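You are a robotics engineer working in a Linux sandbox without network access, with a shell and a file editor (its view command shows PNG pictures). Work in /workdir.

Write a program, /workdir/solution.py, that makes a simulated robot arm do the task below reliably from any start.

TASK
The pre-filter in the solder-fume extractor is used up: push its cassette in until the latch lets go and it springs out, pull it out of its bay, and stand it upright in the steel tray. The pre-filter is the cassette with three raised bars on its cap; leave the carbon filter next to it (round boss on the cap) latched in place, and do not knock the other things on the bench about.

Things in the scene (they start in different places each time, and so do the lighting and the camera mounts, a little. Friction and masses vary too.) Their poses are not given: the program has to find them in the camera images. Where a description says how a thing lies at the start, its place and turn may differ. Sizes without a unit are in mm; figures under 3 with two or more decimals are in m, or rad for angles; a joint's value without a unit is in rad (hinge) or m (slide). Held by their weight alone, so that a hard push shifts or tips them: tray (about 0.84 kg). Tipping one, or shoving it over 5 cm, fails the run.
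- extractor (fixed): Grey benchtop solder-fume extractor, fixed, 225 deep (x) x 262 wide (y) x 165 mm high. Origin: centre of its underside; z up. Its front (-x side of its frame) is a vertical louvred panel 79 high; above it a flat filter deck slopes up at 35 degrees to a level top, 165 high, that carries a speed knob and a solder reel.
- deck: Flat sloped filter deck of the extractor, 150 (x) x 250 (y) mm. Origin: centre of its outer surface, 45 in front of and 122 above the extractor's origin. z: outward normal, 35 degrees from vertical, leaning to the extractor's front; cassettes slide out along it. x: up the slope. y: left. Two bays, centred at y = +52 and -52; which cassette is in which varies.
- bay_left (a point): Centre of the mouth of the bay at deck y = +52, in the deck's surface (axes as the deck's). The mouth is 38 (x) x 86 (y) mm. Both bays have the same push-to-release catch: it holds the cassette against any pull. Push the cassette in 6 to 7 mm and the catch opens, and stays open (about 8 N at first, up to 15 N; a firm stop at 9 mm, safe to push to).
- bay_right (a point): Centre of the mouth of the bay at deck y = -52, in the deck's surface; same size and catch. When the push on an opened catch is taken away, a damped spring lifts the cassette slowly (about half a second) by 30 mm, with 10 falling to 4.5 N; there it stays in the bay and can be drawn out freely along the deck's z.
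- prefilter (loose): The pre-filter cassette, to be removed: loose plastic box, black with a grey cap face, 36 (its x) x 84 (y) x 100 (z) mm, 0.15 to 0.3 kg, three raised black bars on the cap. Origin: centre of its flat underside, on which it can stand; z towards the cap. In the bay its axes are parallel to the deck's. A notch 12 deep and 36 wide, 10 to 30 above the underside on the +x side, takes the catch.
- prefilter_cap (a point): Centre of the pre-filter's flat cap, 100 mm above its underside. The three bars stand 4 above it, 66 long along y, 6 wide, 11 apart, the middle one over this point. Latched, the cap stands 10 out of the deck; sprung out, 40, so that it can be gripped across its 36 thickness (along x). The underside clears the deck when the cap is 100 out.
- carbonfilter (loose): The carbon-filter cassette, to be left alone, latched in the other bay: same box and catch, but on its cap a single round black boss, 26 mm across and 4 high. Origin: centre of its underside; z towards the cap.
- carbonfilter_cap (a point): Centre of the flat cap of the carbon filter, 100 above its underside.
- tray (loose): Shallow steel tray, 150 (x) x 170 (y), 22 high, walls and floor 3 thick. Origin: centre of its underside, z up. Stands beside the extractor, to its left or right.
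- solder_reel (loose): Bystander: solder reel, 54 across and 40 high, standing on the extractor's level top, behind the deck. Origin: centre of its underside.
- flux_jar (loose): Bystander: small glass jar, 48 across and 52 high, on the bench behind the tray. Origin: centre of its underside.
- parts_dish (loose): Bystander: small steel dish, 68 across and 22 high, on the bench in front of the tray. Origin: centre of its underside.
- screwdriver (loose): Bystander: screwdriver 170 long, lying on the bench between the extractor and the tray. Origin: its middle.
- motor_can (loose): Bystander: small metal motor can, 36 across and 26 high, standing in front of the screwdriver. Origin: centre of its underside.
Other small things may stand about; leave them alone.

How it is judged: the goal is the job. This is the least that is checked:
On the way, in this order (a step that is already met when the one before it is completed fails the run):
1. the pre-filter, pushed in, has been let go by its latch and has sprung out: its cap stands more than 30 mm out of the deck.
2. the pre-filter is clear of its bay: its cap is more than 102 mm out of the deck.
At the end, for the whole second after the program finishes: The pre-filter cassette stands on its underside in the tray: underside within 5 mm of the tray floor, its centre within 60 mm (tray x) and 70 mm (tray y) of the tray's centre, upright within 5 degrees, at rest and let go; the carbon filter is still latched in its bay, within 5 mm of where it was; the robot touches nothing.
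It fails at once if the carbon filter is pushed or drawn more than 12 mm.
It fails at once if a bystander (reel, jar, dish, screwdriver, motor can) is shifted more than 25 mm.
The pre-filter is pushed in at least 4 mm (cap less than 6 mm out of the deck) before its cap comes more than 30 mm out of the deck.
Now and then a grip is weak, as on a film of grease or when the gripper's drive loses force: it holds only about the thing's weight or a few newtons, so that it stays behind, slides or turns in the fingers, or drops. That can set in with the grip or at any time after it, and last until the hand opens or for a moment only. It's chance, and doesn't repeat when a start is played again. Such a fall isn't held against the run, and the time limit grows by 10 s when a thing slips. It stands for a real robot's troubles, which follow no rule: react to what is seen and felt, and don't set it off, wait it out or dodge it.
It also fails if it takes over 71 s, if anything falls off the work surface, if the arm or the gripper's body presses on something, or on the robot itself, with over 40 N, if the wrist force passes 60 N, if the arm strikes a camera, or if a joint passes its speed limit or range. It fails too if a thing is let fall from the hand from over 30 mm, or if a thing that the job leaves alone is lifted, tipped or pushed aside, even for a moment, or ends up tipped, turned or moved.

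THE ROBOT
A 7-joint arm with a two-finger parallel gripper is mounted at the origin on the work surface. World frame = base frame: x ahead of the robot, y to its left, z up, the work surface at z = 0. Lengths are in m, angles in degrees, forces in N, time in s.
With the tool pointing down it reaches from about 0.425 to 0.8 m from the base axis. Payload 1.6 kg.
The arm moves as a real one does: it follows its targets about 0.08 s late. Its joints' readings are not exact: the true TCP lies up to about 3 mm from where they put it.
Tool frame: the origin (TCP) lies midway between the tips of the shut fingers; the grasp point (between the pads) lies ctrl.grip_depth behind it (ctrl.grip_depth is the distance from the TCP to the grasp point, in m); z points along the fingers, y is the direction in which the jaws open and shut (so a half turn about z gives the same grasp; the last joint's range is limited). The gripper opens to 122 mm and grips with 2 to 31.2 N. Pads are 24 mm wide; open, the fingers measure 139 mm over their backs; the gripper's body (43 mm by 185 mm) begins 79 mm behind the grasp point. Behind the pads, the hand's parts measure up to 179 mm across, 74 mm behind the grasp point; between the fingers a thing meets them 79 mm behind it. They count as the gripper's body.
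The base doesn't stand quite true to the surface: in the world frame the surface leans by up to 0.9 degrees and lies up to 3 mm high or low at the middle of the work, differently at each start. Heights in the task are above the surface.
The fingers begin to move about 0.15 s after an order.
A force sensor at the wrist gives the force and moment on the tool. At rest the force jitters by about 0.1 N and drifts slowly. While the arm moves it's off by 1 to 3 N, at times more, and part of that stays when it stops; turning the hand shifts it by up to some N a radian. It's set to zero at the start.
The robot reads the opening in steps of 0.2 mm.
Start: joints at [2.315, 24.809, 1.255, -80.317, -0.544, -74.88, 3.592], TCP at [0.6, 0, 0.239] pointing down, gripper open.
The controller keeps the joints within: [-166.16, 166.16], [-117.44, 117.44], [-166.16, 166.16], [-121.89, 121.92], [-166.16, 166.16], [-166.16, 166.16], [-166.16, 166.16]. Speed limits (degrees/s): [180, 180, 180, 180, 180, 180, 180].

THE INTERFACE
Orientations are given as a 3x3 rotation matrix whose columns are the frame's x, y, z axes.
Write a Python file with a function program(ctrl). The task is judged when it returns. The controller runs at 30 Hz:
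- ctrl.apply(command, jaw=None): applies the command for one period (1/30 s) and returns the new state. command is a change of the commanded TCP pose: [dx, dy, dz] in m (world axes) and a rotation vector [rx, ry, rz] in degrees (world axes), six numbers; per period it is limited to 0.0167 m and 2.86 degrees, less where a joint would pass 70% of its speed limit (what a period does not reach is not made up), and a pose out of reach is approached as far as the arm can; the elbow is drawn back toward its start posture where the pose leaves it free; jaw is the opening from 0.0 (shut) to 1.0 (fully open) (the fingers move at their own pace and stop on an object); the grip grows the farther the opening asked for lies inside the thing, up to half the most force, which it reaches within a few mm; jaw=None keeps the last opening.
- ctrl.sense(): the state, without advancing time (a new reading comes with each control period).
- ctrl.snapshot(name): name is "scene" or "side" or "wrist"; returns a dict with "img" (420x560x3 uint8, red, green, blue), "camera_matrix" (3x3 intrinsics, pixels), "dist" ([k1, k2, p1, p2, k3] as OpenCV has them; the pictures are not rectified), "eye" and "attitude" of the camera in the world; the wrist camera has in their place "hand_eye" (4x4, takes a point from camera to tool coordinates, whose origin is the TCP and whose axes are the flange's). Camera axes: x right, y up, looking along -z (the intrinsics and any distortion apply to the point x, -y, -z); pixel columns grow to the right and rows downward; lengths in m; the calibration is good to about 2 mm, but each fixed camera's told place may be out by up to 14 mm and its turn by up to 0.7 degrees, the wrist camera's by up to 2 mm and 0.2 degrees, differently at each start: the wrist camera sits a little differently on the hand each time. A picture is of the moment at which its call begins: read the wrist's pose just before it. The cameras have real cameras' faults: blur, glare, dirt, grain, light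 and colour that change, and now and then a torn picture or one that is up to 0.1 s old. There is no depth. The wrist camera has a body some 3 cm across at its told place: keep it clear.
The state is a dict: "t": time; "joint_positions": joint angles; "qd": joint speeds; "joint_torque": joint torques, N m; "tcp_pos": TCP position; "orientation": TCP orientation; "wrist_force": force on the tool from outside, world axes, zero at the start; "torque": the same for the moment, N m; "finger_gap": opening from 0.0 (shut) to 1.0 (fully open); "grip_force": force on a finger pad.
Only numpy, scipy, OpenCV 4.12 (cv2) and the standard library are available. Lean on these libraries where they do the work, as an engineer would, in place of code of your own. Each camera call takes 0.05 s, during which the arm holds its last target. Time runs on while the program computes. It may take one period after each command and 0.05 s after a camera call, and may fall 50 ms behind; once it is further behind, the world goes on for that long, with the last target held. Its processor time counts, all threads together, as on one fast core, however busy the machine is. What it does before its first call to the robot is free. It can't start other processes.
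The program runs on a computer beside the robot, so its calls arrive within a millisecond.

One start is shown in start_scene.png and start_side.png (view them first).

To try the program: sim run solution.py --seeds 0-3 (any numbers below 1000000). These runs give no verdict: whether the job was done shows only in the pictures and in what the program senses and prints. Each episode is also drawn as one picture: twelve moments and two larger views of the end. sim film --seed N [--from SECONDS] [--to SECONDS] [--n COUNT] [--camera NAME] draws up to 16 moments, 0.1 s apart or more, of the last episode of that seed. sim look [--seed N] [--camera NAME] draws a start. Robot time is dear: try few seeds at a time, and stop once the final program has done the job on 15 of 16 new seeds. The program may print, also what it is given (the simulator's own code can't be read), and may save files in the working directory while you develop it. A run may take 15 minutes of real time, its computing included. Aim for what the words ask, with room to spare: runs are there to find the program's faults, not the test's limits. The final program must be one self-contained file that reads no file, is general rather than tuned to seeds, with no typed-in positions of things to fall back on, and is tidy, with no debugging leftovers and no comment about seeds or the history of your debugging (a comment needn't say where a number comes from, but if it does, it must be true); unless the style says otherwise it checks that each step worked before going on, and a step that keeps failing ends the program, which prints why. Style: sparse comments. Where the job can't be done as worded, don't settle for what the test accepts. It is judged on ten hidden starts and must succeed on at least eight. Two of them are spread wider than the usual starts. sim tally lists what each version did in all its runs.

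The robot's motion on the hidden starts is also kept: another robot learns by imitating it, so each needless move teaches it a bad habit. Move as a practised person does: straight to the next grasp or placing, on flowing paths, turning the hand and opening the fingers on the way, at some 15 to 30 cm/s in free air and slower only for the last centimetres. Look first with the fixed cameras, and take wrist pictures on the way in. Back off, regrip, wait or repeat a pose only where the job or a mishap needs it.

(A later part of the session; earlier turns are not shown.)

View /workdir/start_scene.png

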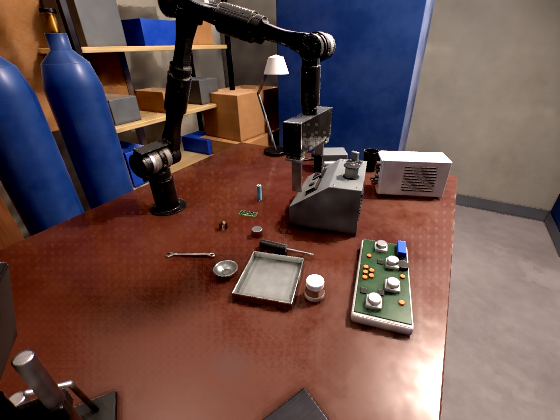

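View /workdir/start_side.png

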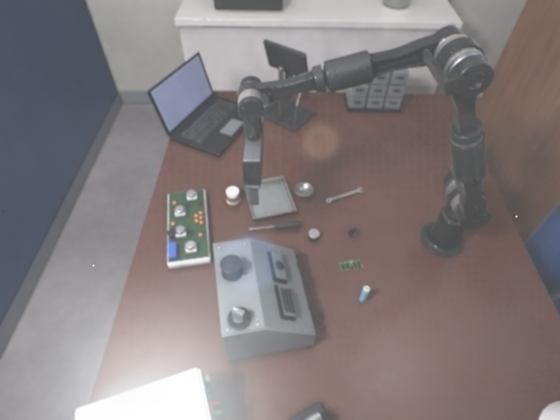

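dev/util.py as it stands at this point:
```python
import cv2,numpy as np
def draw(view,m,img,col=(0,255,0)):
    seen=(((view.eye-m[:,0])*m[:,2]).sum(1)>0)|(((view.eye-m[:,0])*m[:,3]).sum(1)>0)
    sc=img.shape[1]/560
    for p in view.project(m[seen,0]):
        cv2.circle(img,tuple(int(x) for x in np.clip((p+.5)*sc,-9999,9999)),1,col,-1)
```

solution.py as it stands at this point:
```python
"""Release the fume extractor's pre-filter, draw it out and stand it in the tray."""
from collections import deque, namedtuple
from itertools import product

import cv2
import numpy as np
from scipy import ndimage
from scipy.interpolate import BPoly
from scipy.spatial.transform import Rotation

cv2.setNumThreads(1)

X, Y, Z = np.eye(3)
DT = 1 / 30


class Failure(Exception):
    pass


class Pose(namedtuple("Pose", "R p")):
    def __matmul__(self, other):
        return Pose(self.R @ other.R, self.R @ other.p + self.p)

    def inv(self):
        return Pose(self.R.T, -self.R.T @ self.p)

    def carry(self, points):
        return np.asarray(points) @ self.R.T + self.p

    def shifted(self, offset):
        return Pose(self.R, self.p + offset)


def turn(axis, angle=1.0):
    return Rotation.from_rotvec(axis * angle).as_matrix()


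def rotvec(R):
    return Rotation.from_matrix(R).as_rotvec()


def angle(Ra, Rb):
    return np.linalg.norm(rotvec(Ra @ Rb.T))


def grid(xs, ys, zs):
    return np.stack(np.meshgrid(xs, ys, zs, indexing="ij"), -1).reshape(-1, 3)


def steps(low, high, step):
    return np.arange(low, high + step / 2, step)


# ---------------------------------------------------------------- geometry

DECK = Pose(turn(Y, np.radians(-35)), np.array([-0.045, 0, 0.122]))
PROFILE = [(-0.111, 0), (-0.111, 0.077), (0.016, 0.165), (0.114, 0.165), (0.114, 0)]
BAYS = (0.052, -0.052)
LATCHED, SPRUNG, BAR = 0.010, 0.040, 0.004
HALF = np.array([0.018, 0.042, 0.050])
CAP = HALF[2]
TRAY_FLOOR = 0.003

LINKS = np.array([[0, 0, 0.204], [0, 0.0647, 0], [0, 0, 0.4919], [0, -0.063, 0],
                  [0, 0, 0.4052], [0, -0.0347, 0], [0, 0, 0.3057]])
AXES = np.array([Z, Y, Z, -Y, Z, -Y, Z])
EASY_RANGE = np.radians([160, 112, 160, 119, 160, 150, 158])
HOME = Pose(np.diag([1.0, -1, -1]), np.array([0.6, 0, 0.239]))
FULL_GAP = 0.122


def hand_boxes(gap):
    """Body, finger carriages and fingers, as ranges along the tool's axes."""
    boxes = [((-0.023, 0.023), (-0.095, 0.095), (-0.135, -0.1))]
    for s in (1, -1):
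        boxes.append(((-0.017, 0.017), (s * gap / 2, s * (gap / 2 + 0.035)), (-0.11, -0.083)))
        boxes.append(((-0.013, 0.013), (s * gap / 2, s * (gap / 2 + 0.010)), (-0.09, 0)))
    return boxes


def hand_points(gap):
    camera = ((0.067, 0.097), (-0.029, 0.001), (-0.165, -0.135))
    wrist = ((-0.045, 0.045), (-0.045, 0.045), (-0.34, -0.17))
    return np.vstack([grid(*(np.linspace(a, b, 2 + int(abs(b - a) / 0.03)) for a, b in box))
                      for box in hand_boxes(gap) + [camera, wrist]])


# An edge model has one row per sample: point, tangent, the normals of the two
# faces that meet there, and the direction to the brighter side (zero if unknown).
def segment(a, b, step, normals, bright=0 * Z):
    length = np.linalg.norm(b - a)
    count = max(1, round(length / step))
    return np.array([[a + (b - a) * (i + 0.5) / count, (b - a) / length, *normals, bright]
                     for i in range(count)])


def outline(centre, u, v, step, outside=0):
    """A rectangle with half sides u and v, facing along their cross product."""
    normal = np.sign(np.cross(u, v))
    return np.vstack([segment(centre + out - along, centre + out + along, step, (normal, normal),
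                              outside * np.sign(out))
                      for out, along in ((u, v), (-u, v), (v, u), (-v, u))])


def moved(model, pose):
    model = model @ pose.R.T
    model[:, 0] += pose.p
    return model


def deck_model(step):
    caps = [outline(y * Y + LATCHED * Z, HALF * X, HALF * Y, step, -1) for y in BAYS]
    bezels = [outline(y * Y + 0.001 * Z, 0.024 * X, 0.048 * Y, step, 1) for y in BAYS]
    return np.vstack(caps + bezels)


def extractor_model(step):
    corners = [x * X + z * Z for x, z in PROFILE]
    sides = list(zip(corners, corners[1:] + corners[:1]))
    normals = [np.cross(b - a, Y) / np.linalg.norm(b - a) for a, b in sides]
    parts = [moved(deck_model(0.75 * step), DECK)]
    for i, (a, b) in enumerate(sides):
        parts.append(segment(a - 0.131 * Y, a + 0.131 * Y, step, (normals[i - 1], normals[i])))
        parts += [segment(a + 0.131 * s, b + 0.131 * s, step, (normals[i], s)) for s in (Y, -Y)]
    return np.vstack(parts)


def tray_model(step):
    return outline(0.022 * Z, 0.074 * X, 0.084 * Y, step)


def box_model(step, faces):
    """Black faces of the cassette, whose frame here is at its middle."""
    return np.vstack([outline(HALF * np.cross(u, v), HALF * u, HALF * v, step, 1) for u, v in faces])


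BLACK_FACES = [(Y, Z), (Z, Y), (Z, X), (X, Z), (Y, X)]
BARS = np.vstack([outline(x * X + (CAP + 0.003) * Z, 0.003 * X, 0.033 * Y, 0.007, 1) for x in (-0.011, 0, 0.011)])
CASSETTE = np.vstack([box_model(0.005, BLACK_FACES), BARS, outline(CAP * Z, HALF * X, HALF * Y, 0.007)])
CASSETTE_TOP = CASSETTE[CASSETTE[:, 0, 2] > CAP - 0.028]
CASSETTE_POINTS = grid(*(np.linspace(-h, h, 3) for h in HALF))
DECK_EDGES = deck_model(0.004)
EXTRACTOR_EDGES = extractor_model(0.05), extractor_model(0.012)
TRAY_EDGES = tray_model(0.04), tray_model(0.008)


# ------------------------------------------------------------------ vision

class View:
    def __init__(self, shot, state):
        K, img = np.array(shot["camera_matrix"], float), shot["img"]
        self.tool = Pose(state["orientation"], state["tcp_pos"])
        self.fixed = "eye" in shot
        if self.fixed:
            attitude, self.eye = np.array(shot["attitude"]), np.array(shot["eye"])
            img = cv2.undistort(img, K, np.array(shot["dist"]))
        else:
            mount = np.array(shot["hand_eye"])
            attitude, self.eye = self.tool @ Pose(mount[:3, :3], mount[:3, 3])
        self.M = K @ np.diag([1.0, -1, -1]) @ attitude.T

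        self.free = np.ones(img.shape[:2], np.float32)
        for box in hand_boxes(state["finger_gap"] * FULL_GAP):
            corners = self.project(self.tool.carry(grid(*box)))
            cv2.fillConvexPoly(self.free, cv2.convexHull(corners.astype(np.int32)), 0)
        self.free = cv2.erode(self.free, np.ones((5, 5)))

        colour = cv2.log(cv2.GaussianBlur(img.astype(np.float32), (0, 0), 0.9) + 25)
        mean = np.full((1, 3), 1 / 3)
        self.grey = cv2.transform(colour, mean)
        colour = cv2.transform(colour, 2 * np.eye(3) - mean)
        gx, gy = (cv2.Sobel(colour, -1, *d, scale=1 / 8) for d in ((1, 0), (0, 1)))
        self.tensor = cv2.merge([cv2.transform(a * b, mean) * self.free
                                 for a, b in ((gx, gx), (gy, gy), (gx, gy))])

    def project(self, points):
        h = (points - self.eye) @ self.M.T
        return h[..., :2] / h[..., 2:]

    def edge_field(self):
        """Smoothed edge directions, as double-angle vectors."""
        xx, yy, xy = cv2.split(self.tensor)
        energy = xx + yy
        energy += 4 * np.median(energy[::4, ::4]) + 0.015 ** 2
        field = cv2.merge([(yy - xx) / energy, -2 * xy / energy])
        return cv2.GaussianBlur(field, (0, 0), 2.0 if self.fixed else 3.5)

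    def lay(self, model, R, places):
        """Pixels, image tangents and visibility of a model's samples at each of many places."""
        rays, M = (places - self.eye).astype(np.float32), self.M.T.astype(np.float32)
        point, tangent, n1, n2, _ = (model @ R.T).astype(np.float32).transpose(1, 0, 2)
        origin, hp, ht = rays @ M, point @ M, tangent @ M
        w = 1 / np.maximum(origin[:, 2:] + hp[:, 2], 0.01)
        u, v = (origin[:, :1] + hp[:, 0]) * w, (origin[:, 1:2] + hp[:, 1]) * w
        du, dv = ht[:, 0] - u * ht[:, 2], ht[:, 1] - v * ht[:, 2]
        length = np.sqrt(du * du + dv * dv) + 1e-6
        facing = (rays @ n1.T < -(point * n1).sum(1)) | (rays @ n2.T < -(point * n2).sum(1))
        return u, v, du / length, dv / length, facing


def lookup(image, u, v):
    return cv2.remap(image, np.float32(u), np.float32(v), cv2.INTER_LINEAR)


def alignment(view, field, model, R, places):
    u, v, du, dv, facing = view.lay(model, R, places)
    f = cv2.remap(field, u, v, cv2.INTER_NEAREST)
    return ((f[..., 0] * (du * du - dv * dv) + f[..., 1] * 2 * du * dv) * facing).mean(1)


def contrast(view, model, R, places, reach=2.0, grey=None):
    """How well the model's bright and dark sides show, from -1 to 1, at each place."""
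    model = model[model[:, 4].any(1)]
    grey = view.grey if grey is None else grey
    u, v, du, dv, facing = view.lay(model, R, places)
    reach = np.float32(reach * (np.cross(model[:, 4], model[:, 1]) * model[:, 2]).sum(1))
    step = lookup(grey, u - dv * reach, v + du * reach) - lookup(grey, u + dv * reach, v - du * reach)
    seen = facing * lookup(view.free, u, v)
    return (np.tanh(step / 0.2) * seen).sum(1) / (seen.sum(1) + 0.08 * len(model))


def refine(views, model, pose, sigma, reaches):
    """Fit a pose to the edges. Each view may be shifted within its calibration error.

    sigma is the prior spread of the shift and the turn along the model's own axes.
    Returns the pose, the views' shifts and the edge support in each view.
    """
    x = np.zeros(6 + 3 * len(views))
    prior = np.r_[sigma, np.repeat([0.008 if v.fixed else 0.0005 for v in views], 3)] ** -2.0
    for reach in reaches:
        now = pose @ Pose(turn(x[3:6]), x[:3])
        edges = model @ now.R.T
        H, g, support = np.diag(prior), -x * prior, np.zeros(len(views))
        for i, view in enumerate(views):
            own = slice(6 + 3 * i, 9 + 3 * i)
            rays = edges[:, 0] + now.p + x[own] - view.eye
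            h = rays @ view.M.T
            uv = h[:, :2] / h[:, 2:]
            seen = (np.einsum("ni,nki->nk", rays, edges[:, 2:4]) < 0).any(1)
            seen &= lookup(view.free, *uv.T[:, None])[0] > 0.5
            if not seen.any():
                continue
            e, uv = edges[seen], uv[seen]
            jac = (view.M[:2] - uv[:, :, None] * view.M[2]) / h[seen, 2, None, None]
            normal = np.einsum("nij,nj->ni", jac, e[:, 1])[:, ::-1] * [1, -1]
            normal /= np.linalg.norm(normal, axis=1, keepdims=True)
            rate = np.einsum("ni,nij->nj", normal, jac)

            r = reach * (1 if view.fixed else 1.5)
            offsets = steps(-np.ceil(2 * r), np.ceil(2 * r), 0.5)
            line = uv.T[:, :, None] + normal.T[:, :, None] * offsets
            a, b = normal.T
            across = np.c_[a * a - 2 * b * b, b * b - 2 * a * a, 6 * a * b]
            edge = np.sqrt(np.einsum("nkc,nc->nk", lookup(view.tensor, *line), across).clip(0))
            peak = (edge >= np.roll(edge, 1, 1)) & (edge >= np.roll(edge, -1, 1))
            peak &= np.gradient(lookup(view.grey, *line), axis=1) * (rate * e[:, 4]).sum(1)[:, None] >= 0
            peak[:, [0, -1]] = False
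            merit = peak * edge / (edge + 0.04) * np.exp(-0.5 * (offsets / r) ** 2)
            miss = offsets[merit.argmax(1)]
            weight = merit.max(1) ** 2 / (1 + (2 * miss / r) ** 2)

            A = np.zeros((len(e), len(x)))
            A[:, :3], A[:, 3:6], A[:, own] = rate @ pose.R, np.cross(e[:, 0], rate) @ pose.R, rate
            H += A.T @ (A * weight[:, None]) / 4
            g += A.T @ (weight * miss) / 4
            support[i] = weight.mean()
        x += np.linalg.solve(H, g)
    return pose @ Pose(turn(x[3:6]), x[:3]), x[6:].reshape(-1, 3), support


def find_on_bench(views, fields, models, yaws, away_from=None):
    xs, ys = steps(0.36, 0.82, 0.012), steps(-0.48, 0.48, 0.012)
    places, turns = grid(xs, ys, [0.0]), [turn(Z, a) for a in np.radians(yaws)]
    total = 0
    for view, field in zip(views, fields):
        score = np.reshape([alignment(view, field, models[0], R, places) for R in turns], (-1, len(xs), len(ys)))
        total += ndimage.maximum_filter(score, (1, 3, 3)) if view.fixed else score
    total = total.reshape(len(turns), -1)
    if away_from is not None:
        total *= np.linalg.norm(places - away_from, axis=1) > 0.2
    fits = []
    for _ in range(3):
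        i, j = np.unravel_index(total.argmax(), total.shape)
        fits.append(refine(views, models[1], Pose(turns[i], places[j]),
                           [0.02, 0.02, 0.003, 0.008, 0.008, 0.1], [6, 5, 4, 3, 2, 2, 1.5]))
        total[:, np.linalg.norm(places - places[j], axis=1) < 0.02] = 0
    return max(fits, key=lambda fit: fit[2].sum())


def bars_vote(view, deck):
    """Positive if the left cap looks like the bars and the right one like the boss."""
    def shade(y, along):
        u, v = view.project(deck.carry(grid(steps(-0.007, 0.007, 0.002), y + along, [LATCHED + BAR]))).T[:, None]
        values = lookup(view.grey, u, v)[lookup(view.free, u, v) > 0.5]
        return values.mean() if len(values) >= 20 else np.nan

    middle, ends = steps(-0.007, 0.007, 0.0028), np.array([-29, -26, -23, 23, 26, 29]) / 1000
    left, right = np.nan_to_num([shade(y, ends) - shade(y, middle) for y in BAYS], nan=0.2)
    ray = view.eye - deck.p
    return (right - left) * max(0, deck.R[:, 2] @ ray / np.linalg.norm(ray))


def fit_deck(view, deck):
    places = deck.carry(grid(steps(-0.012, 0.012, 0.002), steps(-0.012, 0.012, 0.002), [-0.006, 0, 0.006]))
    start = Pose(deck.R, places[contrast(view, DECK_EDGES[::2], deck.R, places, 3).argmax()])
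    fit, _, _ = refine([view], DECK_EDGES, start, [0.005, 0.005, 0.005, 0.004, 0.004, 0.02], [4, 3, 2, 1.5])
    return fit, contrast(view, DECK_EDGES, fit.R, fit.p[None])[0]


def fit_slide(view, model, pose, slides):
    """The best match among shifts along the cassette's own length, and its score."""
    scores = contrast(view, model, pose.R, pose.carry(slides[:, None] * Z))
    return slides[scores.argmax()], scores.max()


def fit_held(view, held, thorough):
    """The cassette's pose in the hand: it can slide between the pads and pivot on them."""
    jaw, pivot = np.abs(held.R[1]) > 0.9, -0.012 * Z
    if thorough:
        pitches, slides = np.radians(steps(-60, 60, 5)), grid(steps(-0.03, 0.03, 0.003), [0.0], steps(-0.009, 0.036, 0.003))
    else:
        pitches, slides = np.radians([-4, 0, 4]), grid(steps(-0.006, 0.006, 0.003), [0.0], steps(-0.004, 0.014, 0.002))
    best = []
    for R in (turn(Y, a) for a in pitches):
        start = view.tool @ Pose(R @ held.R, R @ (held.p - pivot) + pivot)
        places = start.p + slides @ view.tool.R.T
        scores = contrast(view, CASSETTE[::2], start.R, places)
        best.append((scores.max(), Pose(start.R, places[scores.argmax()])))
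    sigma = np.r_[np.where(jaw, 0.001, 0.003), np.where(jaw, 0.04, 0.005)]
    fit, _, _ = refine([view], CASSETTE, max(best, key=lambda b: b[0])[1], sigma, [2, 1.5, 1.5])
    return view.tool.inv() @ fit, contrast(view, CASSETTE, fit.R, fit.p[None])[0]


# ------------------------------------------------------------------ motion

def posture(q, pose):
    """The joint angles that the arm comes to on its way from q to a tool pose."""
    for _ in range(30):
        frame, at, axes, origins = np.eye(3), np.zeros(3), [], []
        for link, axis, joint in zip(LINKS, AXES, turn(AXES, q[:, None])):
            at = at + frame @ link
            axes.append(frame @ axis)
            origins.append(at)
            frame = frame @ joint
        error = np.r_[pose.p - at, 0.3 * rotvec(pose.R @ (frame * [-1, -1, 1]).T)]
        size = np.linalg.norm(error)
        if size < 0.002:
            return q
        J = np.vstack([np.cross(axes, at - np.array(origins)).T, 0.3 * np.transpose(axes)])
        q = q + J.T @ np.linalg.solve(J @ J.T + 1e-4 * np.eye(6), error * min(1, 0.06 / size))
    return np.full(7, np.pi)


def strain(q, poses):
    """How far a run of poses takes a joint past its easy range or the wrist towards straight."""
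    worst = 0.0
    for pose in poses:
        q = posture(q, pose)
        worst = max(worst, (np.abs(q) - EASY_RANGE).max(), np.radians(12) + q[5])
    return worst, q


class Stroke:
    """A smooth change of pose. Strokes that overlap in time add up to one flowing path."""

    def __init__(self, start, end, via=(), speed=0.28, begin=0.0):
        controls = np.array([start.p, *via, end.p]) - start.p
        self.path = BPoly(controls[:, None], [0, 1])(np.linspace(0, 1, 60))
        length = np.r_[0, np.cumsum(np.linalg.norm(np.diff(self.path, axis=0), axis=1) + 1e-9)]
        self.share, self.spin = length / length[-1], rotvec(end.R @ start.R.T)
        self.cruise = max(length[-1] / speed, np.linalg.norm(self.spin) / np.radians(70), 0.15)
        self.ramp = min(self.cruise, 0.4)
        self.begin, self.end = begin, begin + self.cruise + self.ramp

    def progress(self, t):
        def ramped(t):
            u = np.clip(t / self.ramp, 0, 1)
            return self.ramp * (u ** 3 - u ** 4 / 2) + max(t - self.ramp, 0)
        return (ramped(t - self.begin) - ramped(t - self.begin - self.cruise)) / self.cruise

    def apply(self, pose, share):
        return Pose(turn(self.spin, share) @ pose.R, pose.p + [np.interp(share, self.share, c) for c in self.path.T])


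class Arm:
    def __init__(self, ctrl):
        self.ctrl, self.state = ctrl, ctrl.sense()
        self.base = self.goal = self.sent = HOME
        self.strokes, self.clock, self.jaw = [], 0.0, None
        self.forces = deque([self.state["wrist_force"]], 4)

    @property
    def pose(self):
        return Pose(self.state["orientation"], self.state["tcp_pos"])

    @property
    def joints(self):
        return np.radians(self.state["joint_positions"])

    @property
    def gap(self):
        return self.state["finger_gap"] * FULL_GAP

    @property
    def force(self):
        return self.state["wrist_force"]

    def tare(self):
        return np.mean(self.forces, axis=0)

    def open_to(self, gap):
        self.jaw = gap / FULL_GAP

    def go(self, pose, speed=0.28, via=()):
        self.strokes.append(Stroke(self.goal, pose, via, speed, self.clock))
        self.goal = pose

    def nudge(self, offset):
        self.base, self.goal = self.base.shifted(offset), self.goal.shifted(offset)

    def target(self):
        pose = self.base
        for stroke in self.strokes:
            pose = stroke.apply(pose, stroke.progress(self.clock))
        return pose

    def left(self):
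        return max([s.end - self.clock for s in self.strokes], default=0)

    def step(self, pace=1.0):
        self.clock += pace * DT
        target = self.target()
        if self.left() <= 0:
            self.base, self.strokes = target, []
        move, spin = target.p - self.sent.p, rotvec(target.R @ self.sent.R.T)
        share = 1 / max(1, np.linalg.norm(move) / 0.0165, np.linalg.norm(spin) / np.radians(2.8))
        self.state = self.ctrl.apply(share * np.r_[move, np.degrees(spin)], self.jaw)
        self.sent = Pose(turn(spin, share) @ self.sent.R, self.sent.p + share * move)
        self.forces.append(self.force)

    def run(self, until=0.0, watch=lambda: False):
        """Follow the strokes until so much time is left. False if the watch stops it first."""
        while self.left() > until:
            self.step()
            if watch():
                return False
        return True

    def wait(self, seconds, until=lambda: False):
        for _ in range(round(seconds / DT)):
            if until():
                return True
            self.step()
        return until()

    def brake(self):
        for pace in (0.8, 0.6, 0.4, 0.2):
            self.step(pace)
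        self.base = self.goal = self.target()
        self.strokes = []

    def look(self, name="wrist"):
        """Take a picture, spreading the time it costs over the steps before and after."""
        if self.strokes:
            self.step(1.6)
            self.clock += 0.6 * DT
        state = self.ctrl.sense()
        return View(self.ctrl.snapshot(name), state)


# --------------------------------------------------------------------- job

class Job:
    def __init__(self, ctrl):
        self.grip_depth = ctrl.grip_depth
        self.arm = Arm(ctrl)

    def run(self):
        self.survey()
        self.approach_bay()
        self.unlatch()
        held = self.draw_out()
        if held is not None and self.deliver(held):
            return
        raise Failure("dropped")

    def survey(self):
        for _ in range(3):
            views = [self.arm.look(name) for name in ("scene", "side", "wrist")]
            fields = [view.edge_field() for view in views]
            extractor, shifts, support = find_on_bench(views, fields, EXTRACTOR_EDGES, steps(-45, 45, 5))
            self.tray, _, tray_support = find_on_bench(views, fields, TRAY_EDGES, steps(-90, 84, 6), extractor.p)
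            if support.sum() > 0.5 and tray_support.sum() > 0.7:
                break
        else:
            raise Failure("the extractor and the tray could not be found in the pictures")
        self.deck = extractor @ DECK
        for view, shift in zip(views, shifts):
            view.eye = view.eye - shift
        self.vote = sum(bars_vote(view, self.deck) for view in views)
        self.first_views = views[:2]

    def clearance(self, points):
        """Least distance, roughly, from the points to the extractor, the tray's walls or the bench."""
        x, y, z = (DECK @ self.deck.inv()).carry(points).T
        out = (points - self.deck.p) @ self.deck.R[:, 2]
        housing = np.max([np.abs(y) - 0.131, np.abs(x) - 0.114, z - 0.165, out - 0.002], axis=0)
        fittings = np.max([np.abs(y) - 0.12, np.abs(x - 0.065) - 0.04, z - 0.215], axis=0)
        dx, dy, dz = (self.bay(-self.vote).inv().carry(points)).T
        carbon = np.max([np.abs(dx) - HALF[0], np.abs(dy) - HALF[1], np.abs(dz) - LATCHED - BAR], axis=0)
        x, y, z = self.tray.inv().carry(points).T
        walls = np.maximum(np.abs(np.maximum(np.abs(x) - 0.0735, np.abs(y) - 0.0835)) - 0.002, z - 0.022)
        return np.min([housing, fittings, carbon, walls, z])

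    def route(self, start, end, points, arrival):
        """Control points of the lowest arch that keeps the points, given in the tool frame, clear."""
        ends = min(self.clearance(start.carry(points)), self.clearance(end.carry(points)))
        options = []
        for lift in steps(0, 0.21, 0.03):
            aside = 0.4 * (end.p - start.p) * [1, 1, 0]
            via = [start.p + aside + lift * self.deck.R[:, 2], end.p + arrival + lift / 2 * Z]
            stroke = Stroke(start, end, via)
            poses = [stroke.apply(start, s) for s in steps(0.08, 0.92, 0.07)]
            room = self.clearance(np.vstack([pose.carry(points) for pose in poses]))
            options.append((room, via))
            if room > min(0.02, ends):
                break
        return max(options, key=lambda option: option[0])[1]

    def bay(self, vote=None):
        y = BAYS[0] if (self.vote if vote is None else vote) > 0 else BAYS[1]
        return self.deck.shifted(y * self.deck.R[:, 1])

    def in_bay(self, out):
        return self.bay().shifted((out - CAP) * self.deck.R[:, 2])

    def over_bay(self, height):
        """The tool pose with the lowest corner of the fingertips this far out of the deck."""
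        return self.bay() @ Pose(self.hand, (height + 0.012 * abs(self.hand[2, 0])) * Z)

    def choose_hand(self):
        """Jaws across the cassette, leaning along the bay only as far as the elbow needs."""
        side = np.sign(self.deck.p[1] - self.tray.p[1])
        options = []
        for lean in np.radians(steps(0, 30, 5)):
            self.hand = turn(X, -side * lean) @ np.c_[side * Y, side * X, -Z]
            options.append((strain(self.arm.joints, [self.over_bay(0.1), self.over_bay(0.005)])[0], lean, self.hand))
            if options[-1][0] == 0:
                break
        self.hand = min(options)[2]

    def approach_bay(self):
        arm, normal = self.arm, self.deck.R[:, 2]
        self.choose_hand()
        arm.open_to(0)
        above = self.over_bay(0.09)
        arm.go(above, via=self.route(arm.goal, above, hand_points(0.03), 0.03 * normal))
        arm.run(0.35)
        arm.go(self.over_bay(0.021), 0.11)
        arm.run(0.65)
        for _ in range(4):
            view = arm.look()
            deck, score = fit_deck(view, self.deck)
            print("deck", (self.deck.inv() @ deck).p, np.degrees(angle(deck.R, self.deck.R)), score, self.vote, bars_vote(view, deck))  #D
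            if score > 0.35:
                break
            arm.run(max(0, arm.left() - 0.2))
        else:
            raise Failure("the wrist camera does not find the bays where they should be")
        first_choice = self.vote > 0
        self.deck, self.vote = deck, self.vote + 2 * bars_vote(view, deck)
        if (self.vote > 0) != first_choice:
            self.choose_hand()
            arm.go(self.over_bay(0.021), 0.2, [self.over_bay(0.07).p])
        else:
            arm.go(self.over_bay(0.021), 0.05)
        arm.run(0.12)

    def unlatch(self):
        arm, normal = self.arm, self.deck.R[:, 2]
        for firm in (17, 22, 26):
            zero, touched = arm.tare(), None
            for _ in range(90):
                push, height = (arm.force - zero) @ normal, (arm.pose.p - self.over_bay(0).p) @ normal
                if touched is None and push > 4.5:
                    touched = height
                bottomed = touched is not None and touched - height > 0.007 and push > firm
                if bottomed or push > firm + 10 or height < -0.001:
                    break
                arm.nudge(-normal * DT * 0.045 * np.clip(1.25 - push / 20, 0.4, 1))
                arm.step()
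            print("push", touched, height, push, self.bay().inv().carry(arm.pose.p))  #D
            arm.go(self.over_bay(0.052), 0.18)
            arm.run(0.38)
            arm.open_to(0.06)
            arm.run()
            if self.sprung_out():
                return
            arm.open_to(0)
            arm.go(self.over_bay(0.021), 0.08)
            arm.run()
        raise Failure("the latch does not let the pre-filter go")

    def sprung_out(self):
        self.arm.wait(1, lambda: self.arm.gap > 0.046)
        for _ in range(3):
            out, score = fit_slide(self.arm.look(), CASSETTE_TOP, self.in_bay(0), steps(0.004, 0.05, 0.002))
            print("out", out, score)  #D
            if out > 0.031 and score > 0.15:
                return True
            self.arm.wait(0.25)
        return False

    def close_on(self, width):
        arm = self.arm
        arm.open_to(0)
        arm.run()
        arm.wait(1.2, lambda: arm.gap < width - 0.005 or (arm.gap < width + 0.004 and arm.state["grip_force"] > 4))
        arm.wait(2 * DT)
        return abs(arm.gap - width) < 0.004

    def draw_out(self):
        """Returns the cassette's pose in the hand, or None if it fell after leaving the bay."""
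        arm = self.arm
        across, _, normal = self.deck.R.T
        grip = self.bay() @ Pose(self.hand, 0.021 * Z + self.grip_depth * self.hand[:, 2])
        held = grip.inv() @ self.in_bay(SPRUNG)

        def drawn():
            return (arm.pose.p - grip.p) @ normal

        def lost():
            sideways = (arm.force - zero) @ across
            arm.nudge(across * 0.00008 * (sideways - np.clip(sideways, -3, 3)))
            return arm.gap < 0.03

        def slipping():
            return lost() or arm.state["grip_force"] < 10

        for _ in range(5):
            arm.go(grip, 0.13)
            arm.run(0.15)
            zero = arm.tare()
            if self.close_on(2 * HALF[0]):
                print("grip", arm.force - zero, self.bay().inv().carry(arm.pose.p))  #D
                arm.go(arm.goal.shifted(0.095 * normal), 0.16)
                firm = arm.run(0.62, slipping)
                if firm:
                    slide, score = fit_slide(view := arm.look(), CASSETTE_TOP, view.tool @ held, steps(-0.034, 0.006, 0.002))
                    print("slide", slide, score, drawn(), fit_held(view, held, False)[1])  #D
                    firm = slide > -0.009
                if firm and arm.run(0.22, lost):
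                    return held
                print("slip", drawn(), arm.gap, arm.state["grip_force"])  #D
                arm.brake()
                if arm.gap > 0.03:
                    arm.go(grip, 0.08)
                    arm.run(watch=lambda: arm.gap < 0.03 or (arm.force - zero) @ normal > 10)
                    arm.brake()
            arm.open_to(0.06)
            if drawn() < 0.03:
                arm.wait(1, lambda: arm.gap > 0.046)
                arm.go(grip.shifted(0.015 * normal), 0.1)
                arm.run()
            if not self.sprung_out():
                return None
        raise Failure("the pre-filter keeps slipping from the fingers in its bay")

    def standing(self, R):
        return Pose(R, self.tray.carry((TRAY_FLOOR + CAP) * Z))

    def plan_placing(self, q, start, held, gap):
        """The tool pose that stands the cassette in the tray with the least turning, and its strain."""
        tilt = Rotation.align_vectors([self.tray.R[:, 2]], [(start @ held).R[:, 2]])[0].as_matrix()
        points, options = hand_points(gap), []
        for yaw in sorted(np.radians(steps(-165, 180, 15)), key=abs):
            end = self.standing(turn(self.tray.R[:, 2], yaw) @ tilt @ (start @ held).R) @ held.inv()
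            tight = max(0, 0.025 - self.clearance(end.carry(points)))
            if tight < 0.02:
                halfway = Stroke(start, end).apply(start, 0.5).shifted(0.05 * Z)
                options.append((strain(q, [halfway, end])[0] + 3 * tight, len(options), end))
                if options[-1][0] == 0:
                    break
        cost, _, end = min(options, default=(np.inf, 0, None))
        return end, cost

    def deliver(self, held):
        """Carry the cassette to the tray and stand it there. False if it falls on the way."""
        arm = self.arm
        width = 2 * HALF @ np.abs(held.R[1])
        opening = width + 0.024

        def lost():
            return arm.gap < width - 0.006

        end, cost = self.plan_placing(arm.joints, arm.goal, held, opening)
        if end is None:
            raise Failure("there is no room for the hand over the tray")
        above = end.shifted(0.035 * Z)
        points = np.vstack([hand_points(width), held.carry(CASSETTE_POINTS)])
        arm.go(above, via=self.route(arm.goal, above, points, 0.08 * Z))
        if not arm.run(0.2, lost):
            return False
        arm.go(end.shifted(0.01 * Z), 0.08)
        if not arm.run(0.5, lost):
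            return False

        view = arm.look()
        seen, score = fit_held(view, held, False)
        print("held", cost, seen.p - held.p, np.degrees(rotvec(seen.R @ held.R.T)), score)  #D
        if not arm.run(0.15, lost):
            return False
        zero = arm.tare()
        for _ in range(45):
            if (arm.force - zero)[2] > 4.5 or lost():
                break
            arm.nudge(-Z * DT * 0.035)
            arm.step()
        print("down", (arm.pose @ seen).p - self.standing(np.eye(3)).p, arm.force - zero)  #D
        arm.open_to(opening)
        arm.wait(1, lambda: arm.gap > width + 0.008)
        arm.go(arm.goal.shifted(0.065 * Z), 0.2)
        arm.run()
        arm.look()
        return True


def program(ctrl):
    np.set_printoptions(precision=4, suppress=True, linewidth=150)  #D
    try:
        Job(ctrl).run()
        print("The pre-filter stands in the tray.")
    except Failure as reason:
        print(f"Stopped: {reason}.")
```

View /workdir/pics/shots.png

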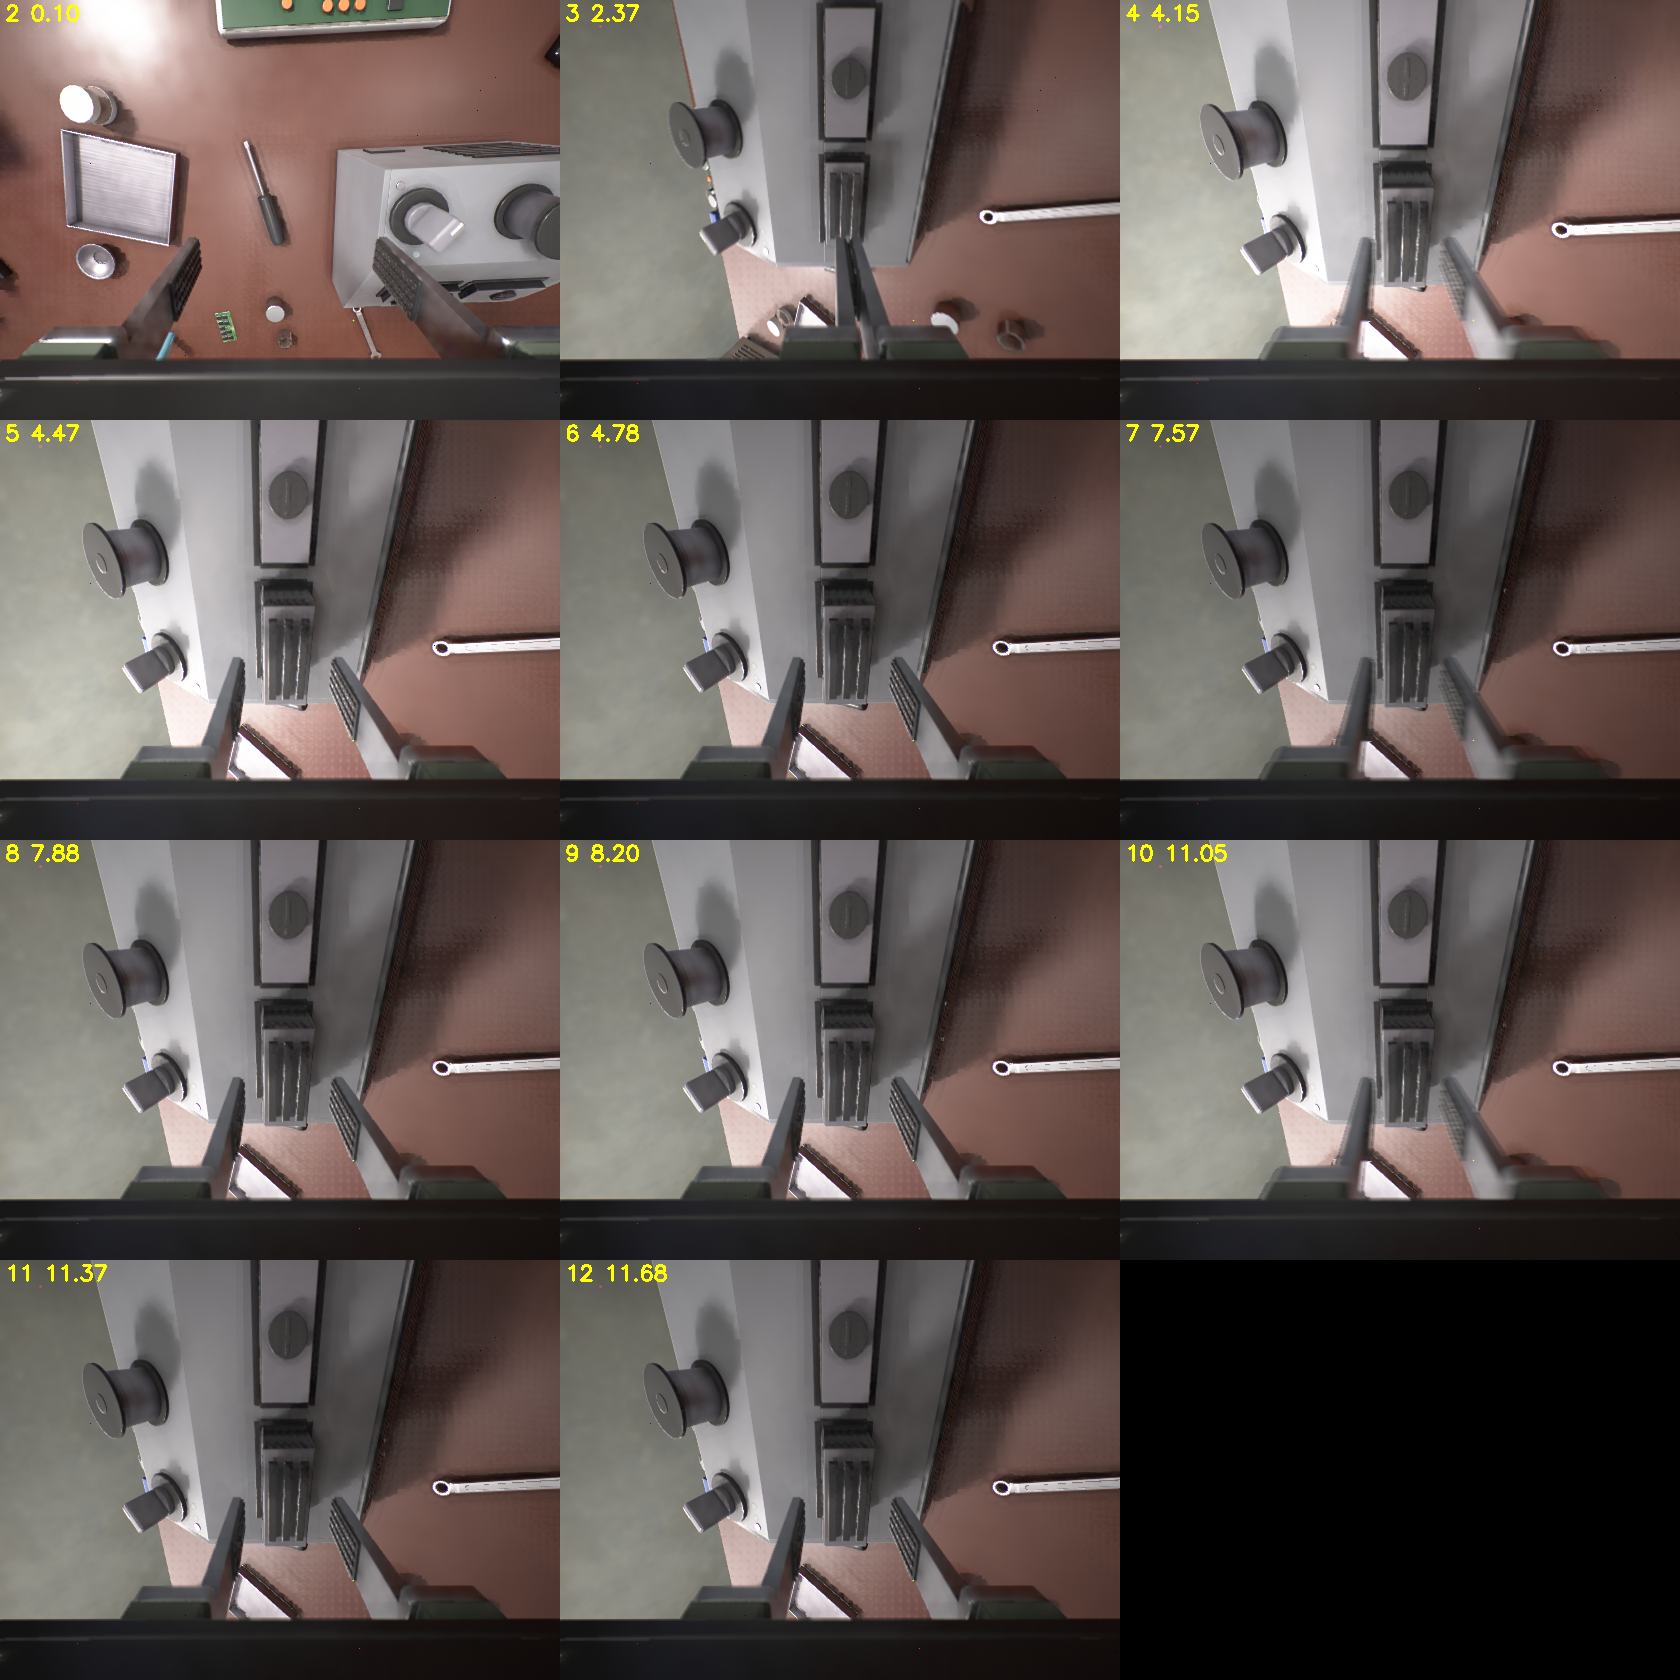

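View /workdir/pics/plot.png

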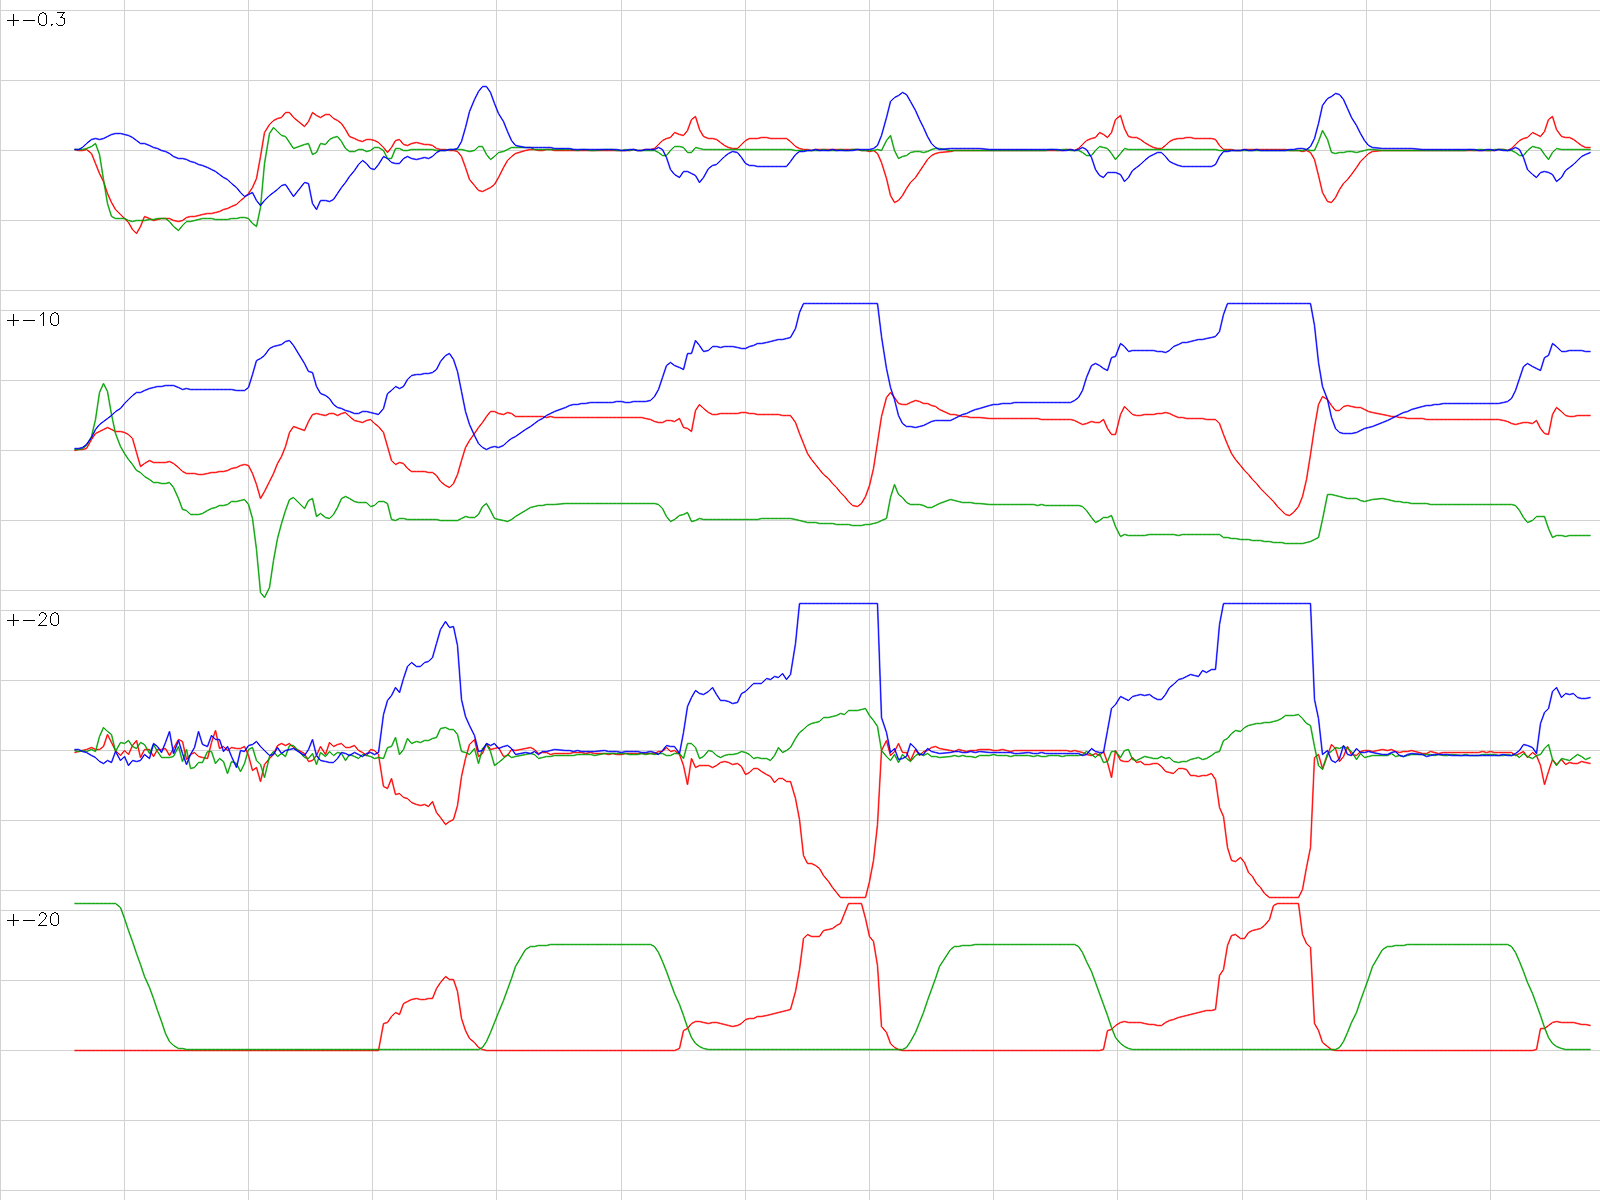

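```bash
cd /workdir; cat > dev/replay.py <<'E'
import sys,pickle; sys.path[:0]=['/workdir','/workdir/dev']
import solution as S
from solution import *
from util import draw
np.set_printoptions(precision=3,suppress=True,linewidth=170)
class Fake:
    grip_depth=.0115
    def __init__(s,shots): s.shots=shots; s.i=0
    def sense(s): return s.shots[min(s.i,len(s.shots)-1)][2]
    def snapshot(s,n): s.i+=1; return s.shots[s.i-1][1]
def load(seed):
    log,shots=pickle.load(open(f'/workdir/data/run{seed}.pkl','rb'))
    j=Job(Fake(shots)); j.survey(); 
    V=[View(s[1],s[2]) for s in shots]
    for v,s in zip(V,shots): v.img=s[1]['img']; v.t=s[2]['t']; v.name=s[0]
    j.deck,_=fit_deck(V[3],j.deck)[:2]; j.choose_hand()
    return j,V,log
def pic(v,models,sc=2,crop=None):
    im=cv2.resize(v.img[...,::-1],None,fx=sc,fy=sc,interpolation=cv2.INTER_CUBIC)
    for m in models: draw(v,m,im)
    return im if crop is None else im[crop[0]*sc:crop[1]*sc,crop[2]*sc:crop[3]*sc]
E
cat > dev/t7.py <<'E'
from replay import *
ims=[]
for s in (2,3):
    j,V,log=load(s)
    for i in (4,5):
        sl=steps(.004,.05,.002); p=j.in_bay(0)
        print(contrast(V[i],CASSETTE_TOP,p.R,p.carry(sl[:,None]*Z)))
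        ims.append(pic(V[i],[moved(CASSETTE_TOP,j.in_bay(.04)),moved(DECK_EDGES,j.deck)[DECK_EDGES[:,0,1]*j.vote<0]],4,(60,320,230,340)))
cv2.imwrite('pics/a.png',np.hstack(ims))
E
python3 dev/t7.py
```

View /workdir/pics/a.png

```text
[ 0.101  0.116  0.124  0.129  0.137  0.145  0.141  0.125  0.104  0.095  0.097  0.089  0.072  0.057  0.064  0.078  0.091  0.109  0.101  0.058 -0.02  -0.034 -0.047 -0.109]
[ 0.145  0.152  0.154  0.157  0.162  0.164  0.15   0.126  0.1    0.096  0.101  0.096  0.086  0.079  0.082  0.084  0.088  0.099  0.07   0.026 -0.024 -0.042 -0.047 -0.076]
[ 0.227  0.231  0.206  0.139  0.083  0.026 -0.03  -0.094 -0.147 -0.168 -0.192 -0.218 -0.244 -0.261 -0.251 -0.197 -0.186 -0.178 -0.168 -0.143 -0.171 -0.208 -0.188 -0.165]
[ 0.209  0.205  0.183  0.14   0.096  0.03  -0.054 -0.122 -0.158 -0.183 -0.217 -0.246 -0.266 -0.269 -0.239 -0.177 -0.151 -0.162 -0.163 -0.147 -0.187 -0.213 -0.197 -0.157]
```

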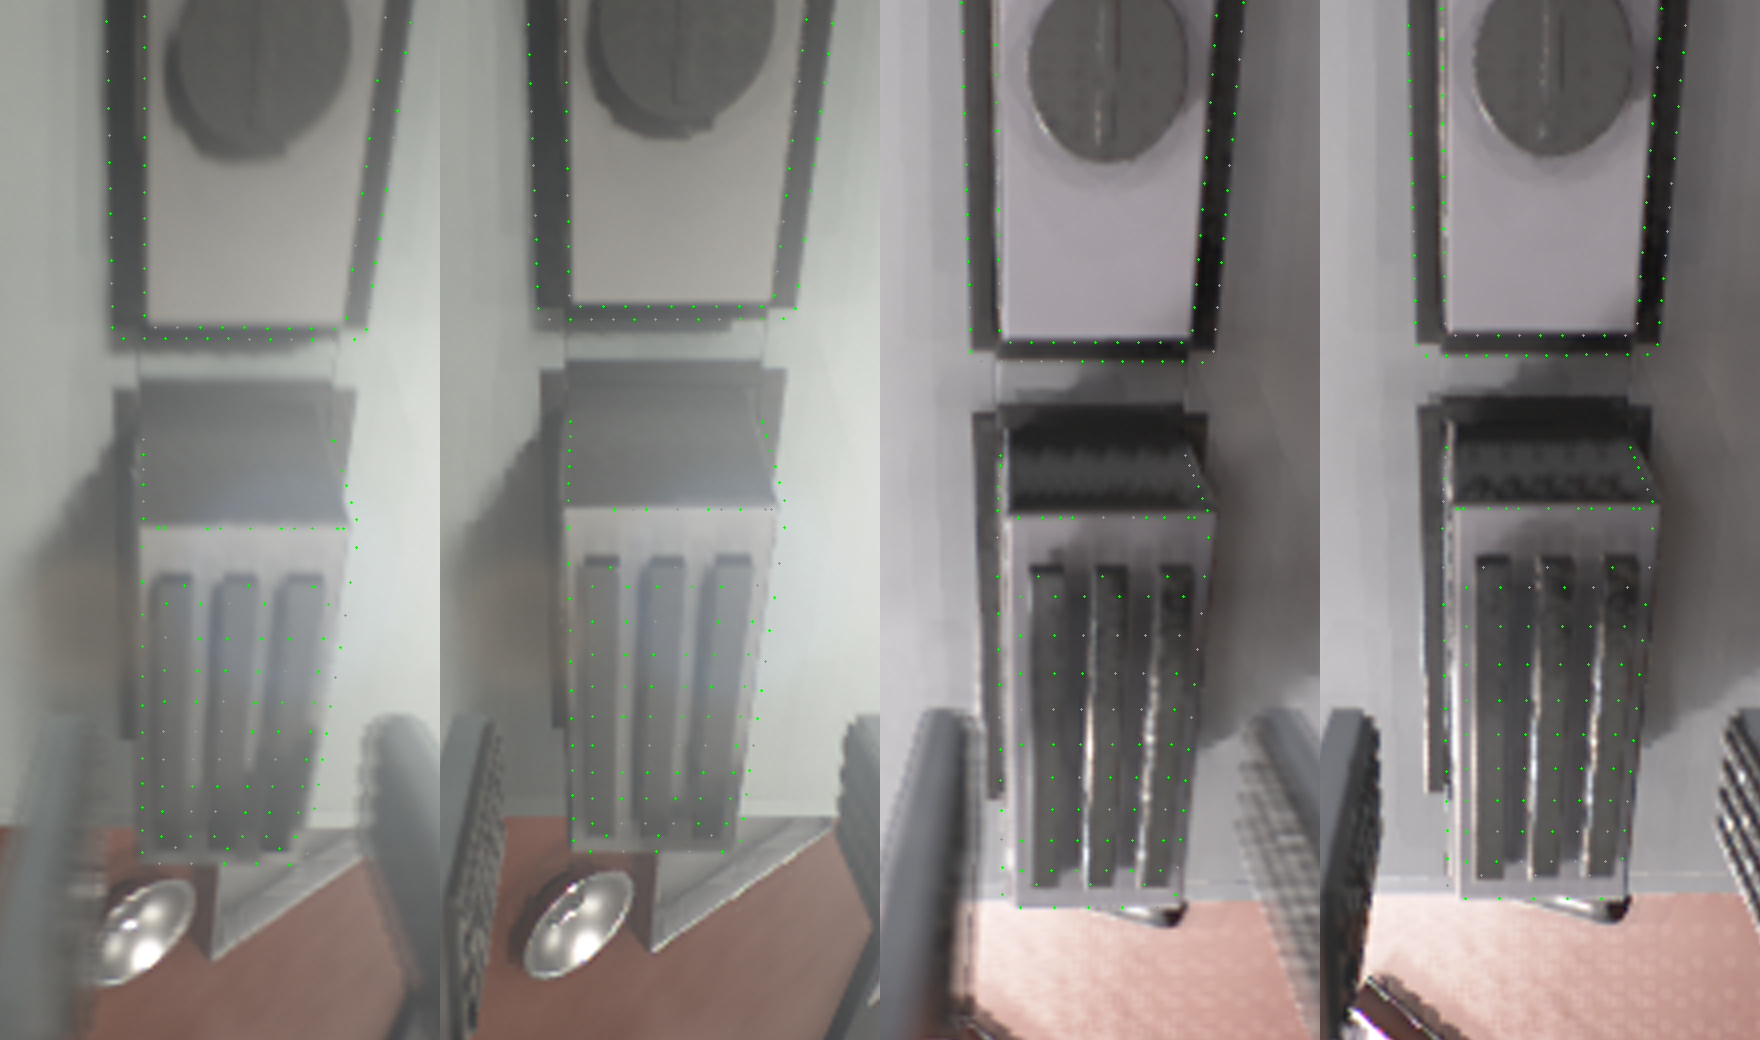

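```bash
cd /workdir; python3 - <<'E'
s=open('solution.py').read()
a=s.index("BARS = np.vstack"); b=s.index("CASSETTE_POINTS")
s=s[:a]+'''BARS = outline((CAP + 0.002) * Z, 0.014 * X, 0.0335 * Y, 0.004, 1)
CASSETTE = np.vstack([box_model(0.005, BLACK_FACES), BARS, outline(CAP * Z, HALF * X, HALF * Y, 0.007)])
CAP_ENDS = CASSETTE[(CASSETTE[:, 0, 2] > CAP - 0.001) & (CASSETTE[:, 1, 0] != 0)]
'''+s[b:]
s=s.replace('CASSETTE_TOP','CAP_ENDS')
s=s.replace('''        for firm in (17, 22, 26):
            zero, touched = arm.tare(), None
''','''        zero = arm.tare()
        for firm in (17, 21, 25):
            touched = None
''')
open('solution.py','w').write(s)
E
sed -i 's/CASSETTE_TOP/CAP_ENDS/g; s/for i in (4,5)/for i in (3,4,5,7)/' dev/t7.py; python3 dev/t7.py
```

```text
[ 0.118  0.245  0.416  0.545  0.558  0.433  0.232  0.025 -0.038 -0.074 -0.129 -0.19  -0.217 -0.19  -0.111 -0.045 -0.014 -0.     0.009  0.015  0.015  0.018  0.017  0.012]
[ 0.011  0.016  0.014  0.008 -0.009 -0.03  -0.041 -0.056 -0.105 -0.213 -0.27  -0.239 -0.118 -0.023 -0.008  0.039  0.226  0.416  0.494  0.295  0.014 -0.04   0.002 -0.1  ]
[ 0.028  0.029  0.033  0.029  0.007 -0.023 -0.04  -0.056 -0.113 -0.228 -0.277 -0.237 -0.075  0.001  0.003  0.039  0.227  0.437  0.447  0.217  0.015 -0.037  0.003 -0.063]
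[ 0.038  0.036  0.028  0.016  0.001 -0.013 -0.026 -0.042 -0.087 -0.209 -0.288 -0.259 -0.126 -0.011  0.008  0.035  0.207  0.396  0.391  0.182  0.057  0.079  0.03  -0.126]
[ 0.585  0.726  0.745  0.725  0.696  0.643  0.551  0.425  0.233  0.029 -0.06  -0.103 -0.141 -0.185 -0.225 -0.225 -0.205 -0.18  -0.152 -0.112 -0.125 -0.148 -0.133 -0.094]
[ 0.41   0.52   0.542  0.426  0.06  -0.068 -0.115 -0.187 -0.262 -0.241 -0.091 -0.042 -0.037 -0.002  0.09   0.443  0.602  0.683  0.662  0.439  0.2    0.122  0.028 -0.039]
[ 0.398  0.454  0.424  0.292  0.047 -0.043 -0.101 -0.192 -0.274 -0.215 -0.074 -0.035 -0.024  0.01   0.158  0.451  0.627  0.709  0.73   0.478  0.212  0.152  0.014 -0.091]
[ 0.006 -0.03  -0.051 -0.038  0.066  0.226  0.25   0.056 -0.027 -0.104 -0.207 -0.253 -0.115  0.031  0.099  0.12   0.166  0.347  0.651  0.748  0.655  0.436  0.232  0.101]
```

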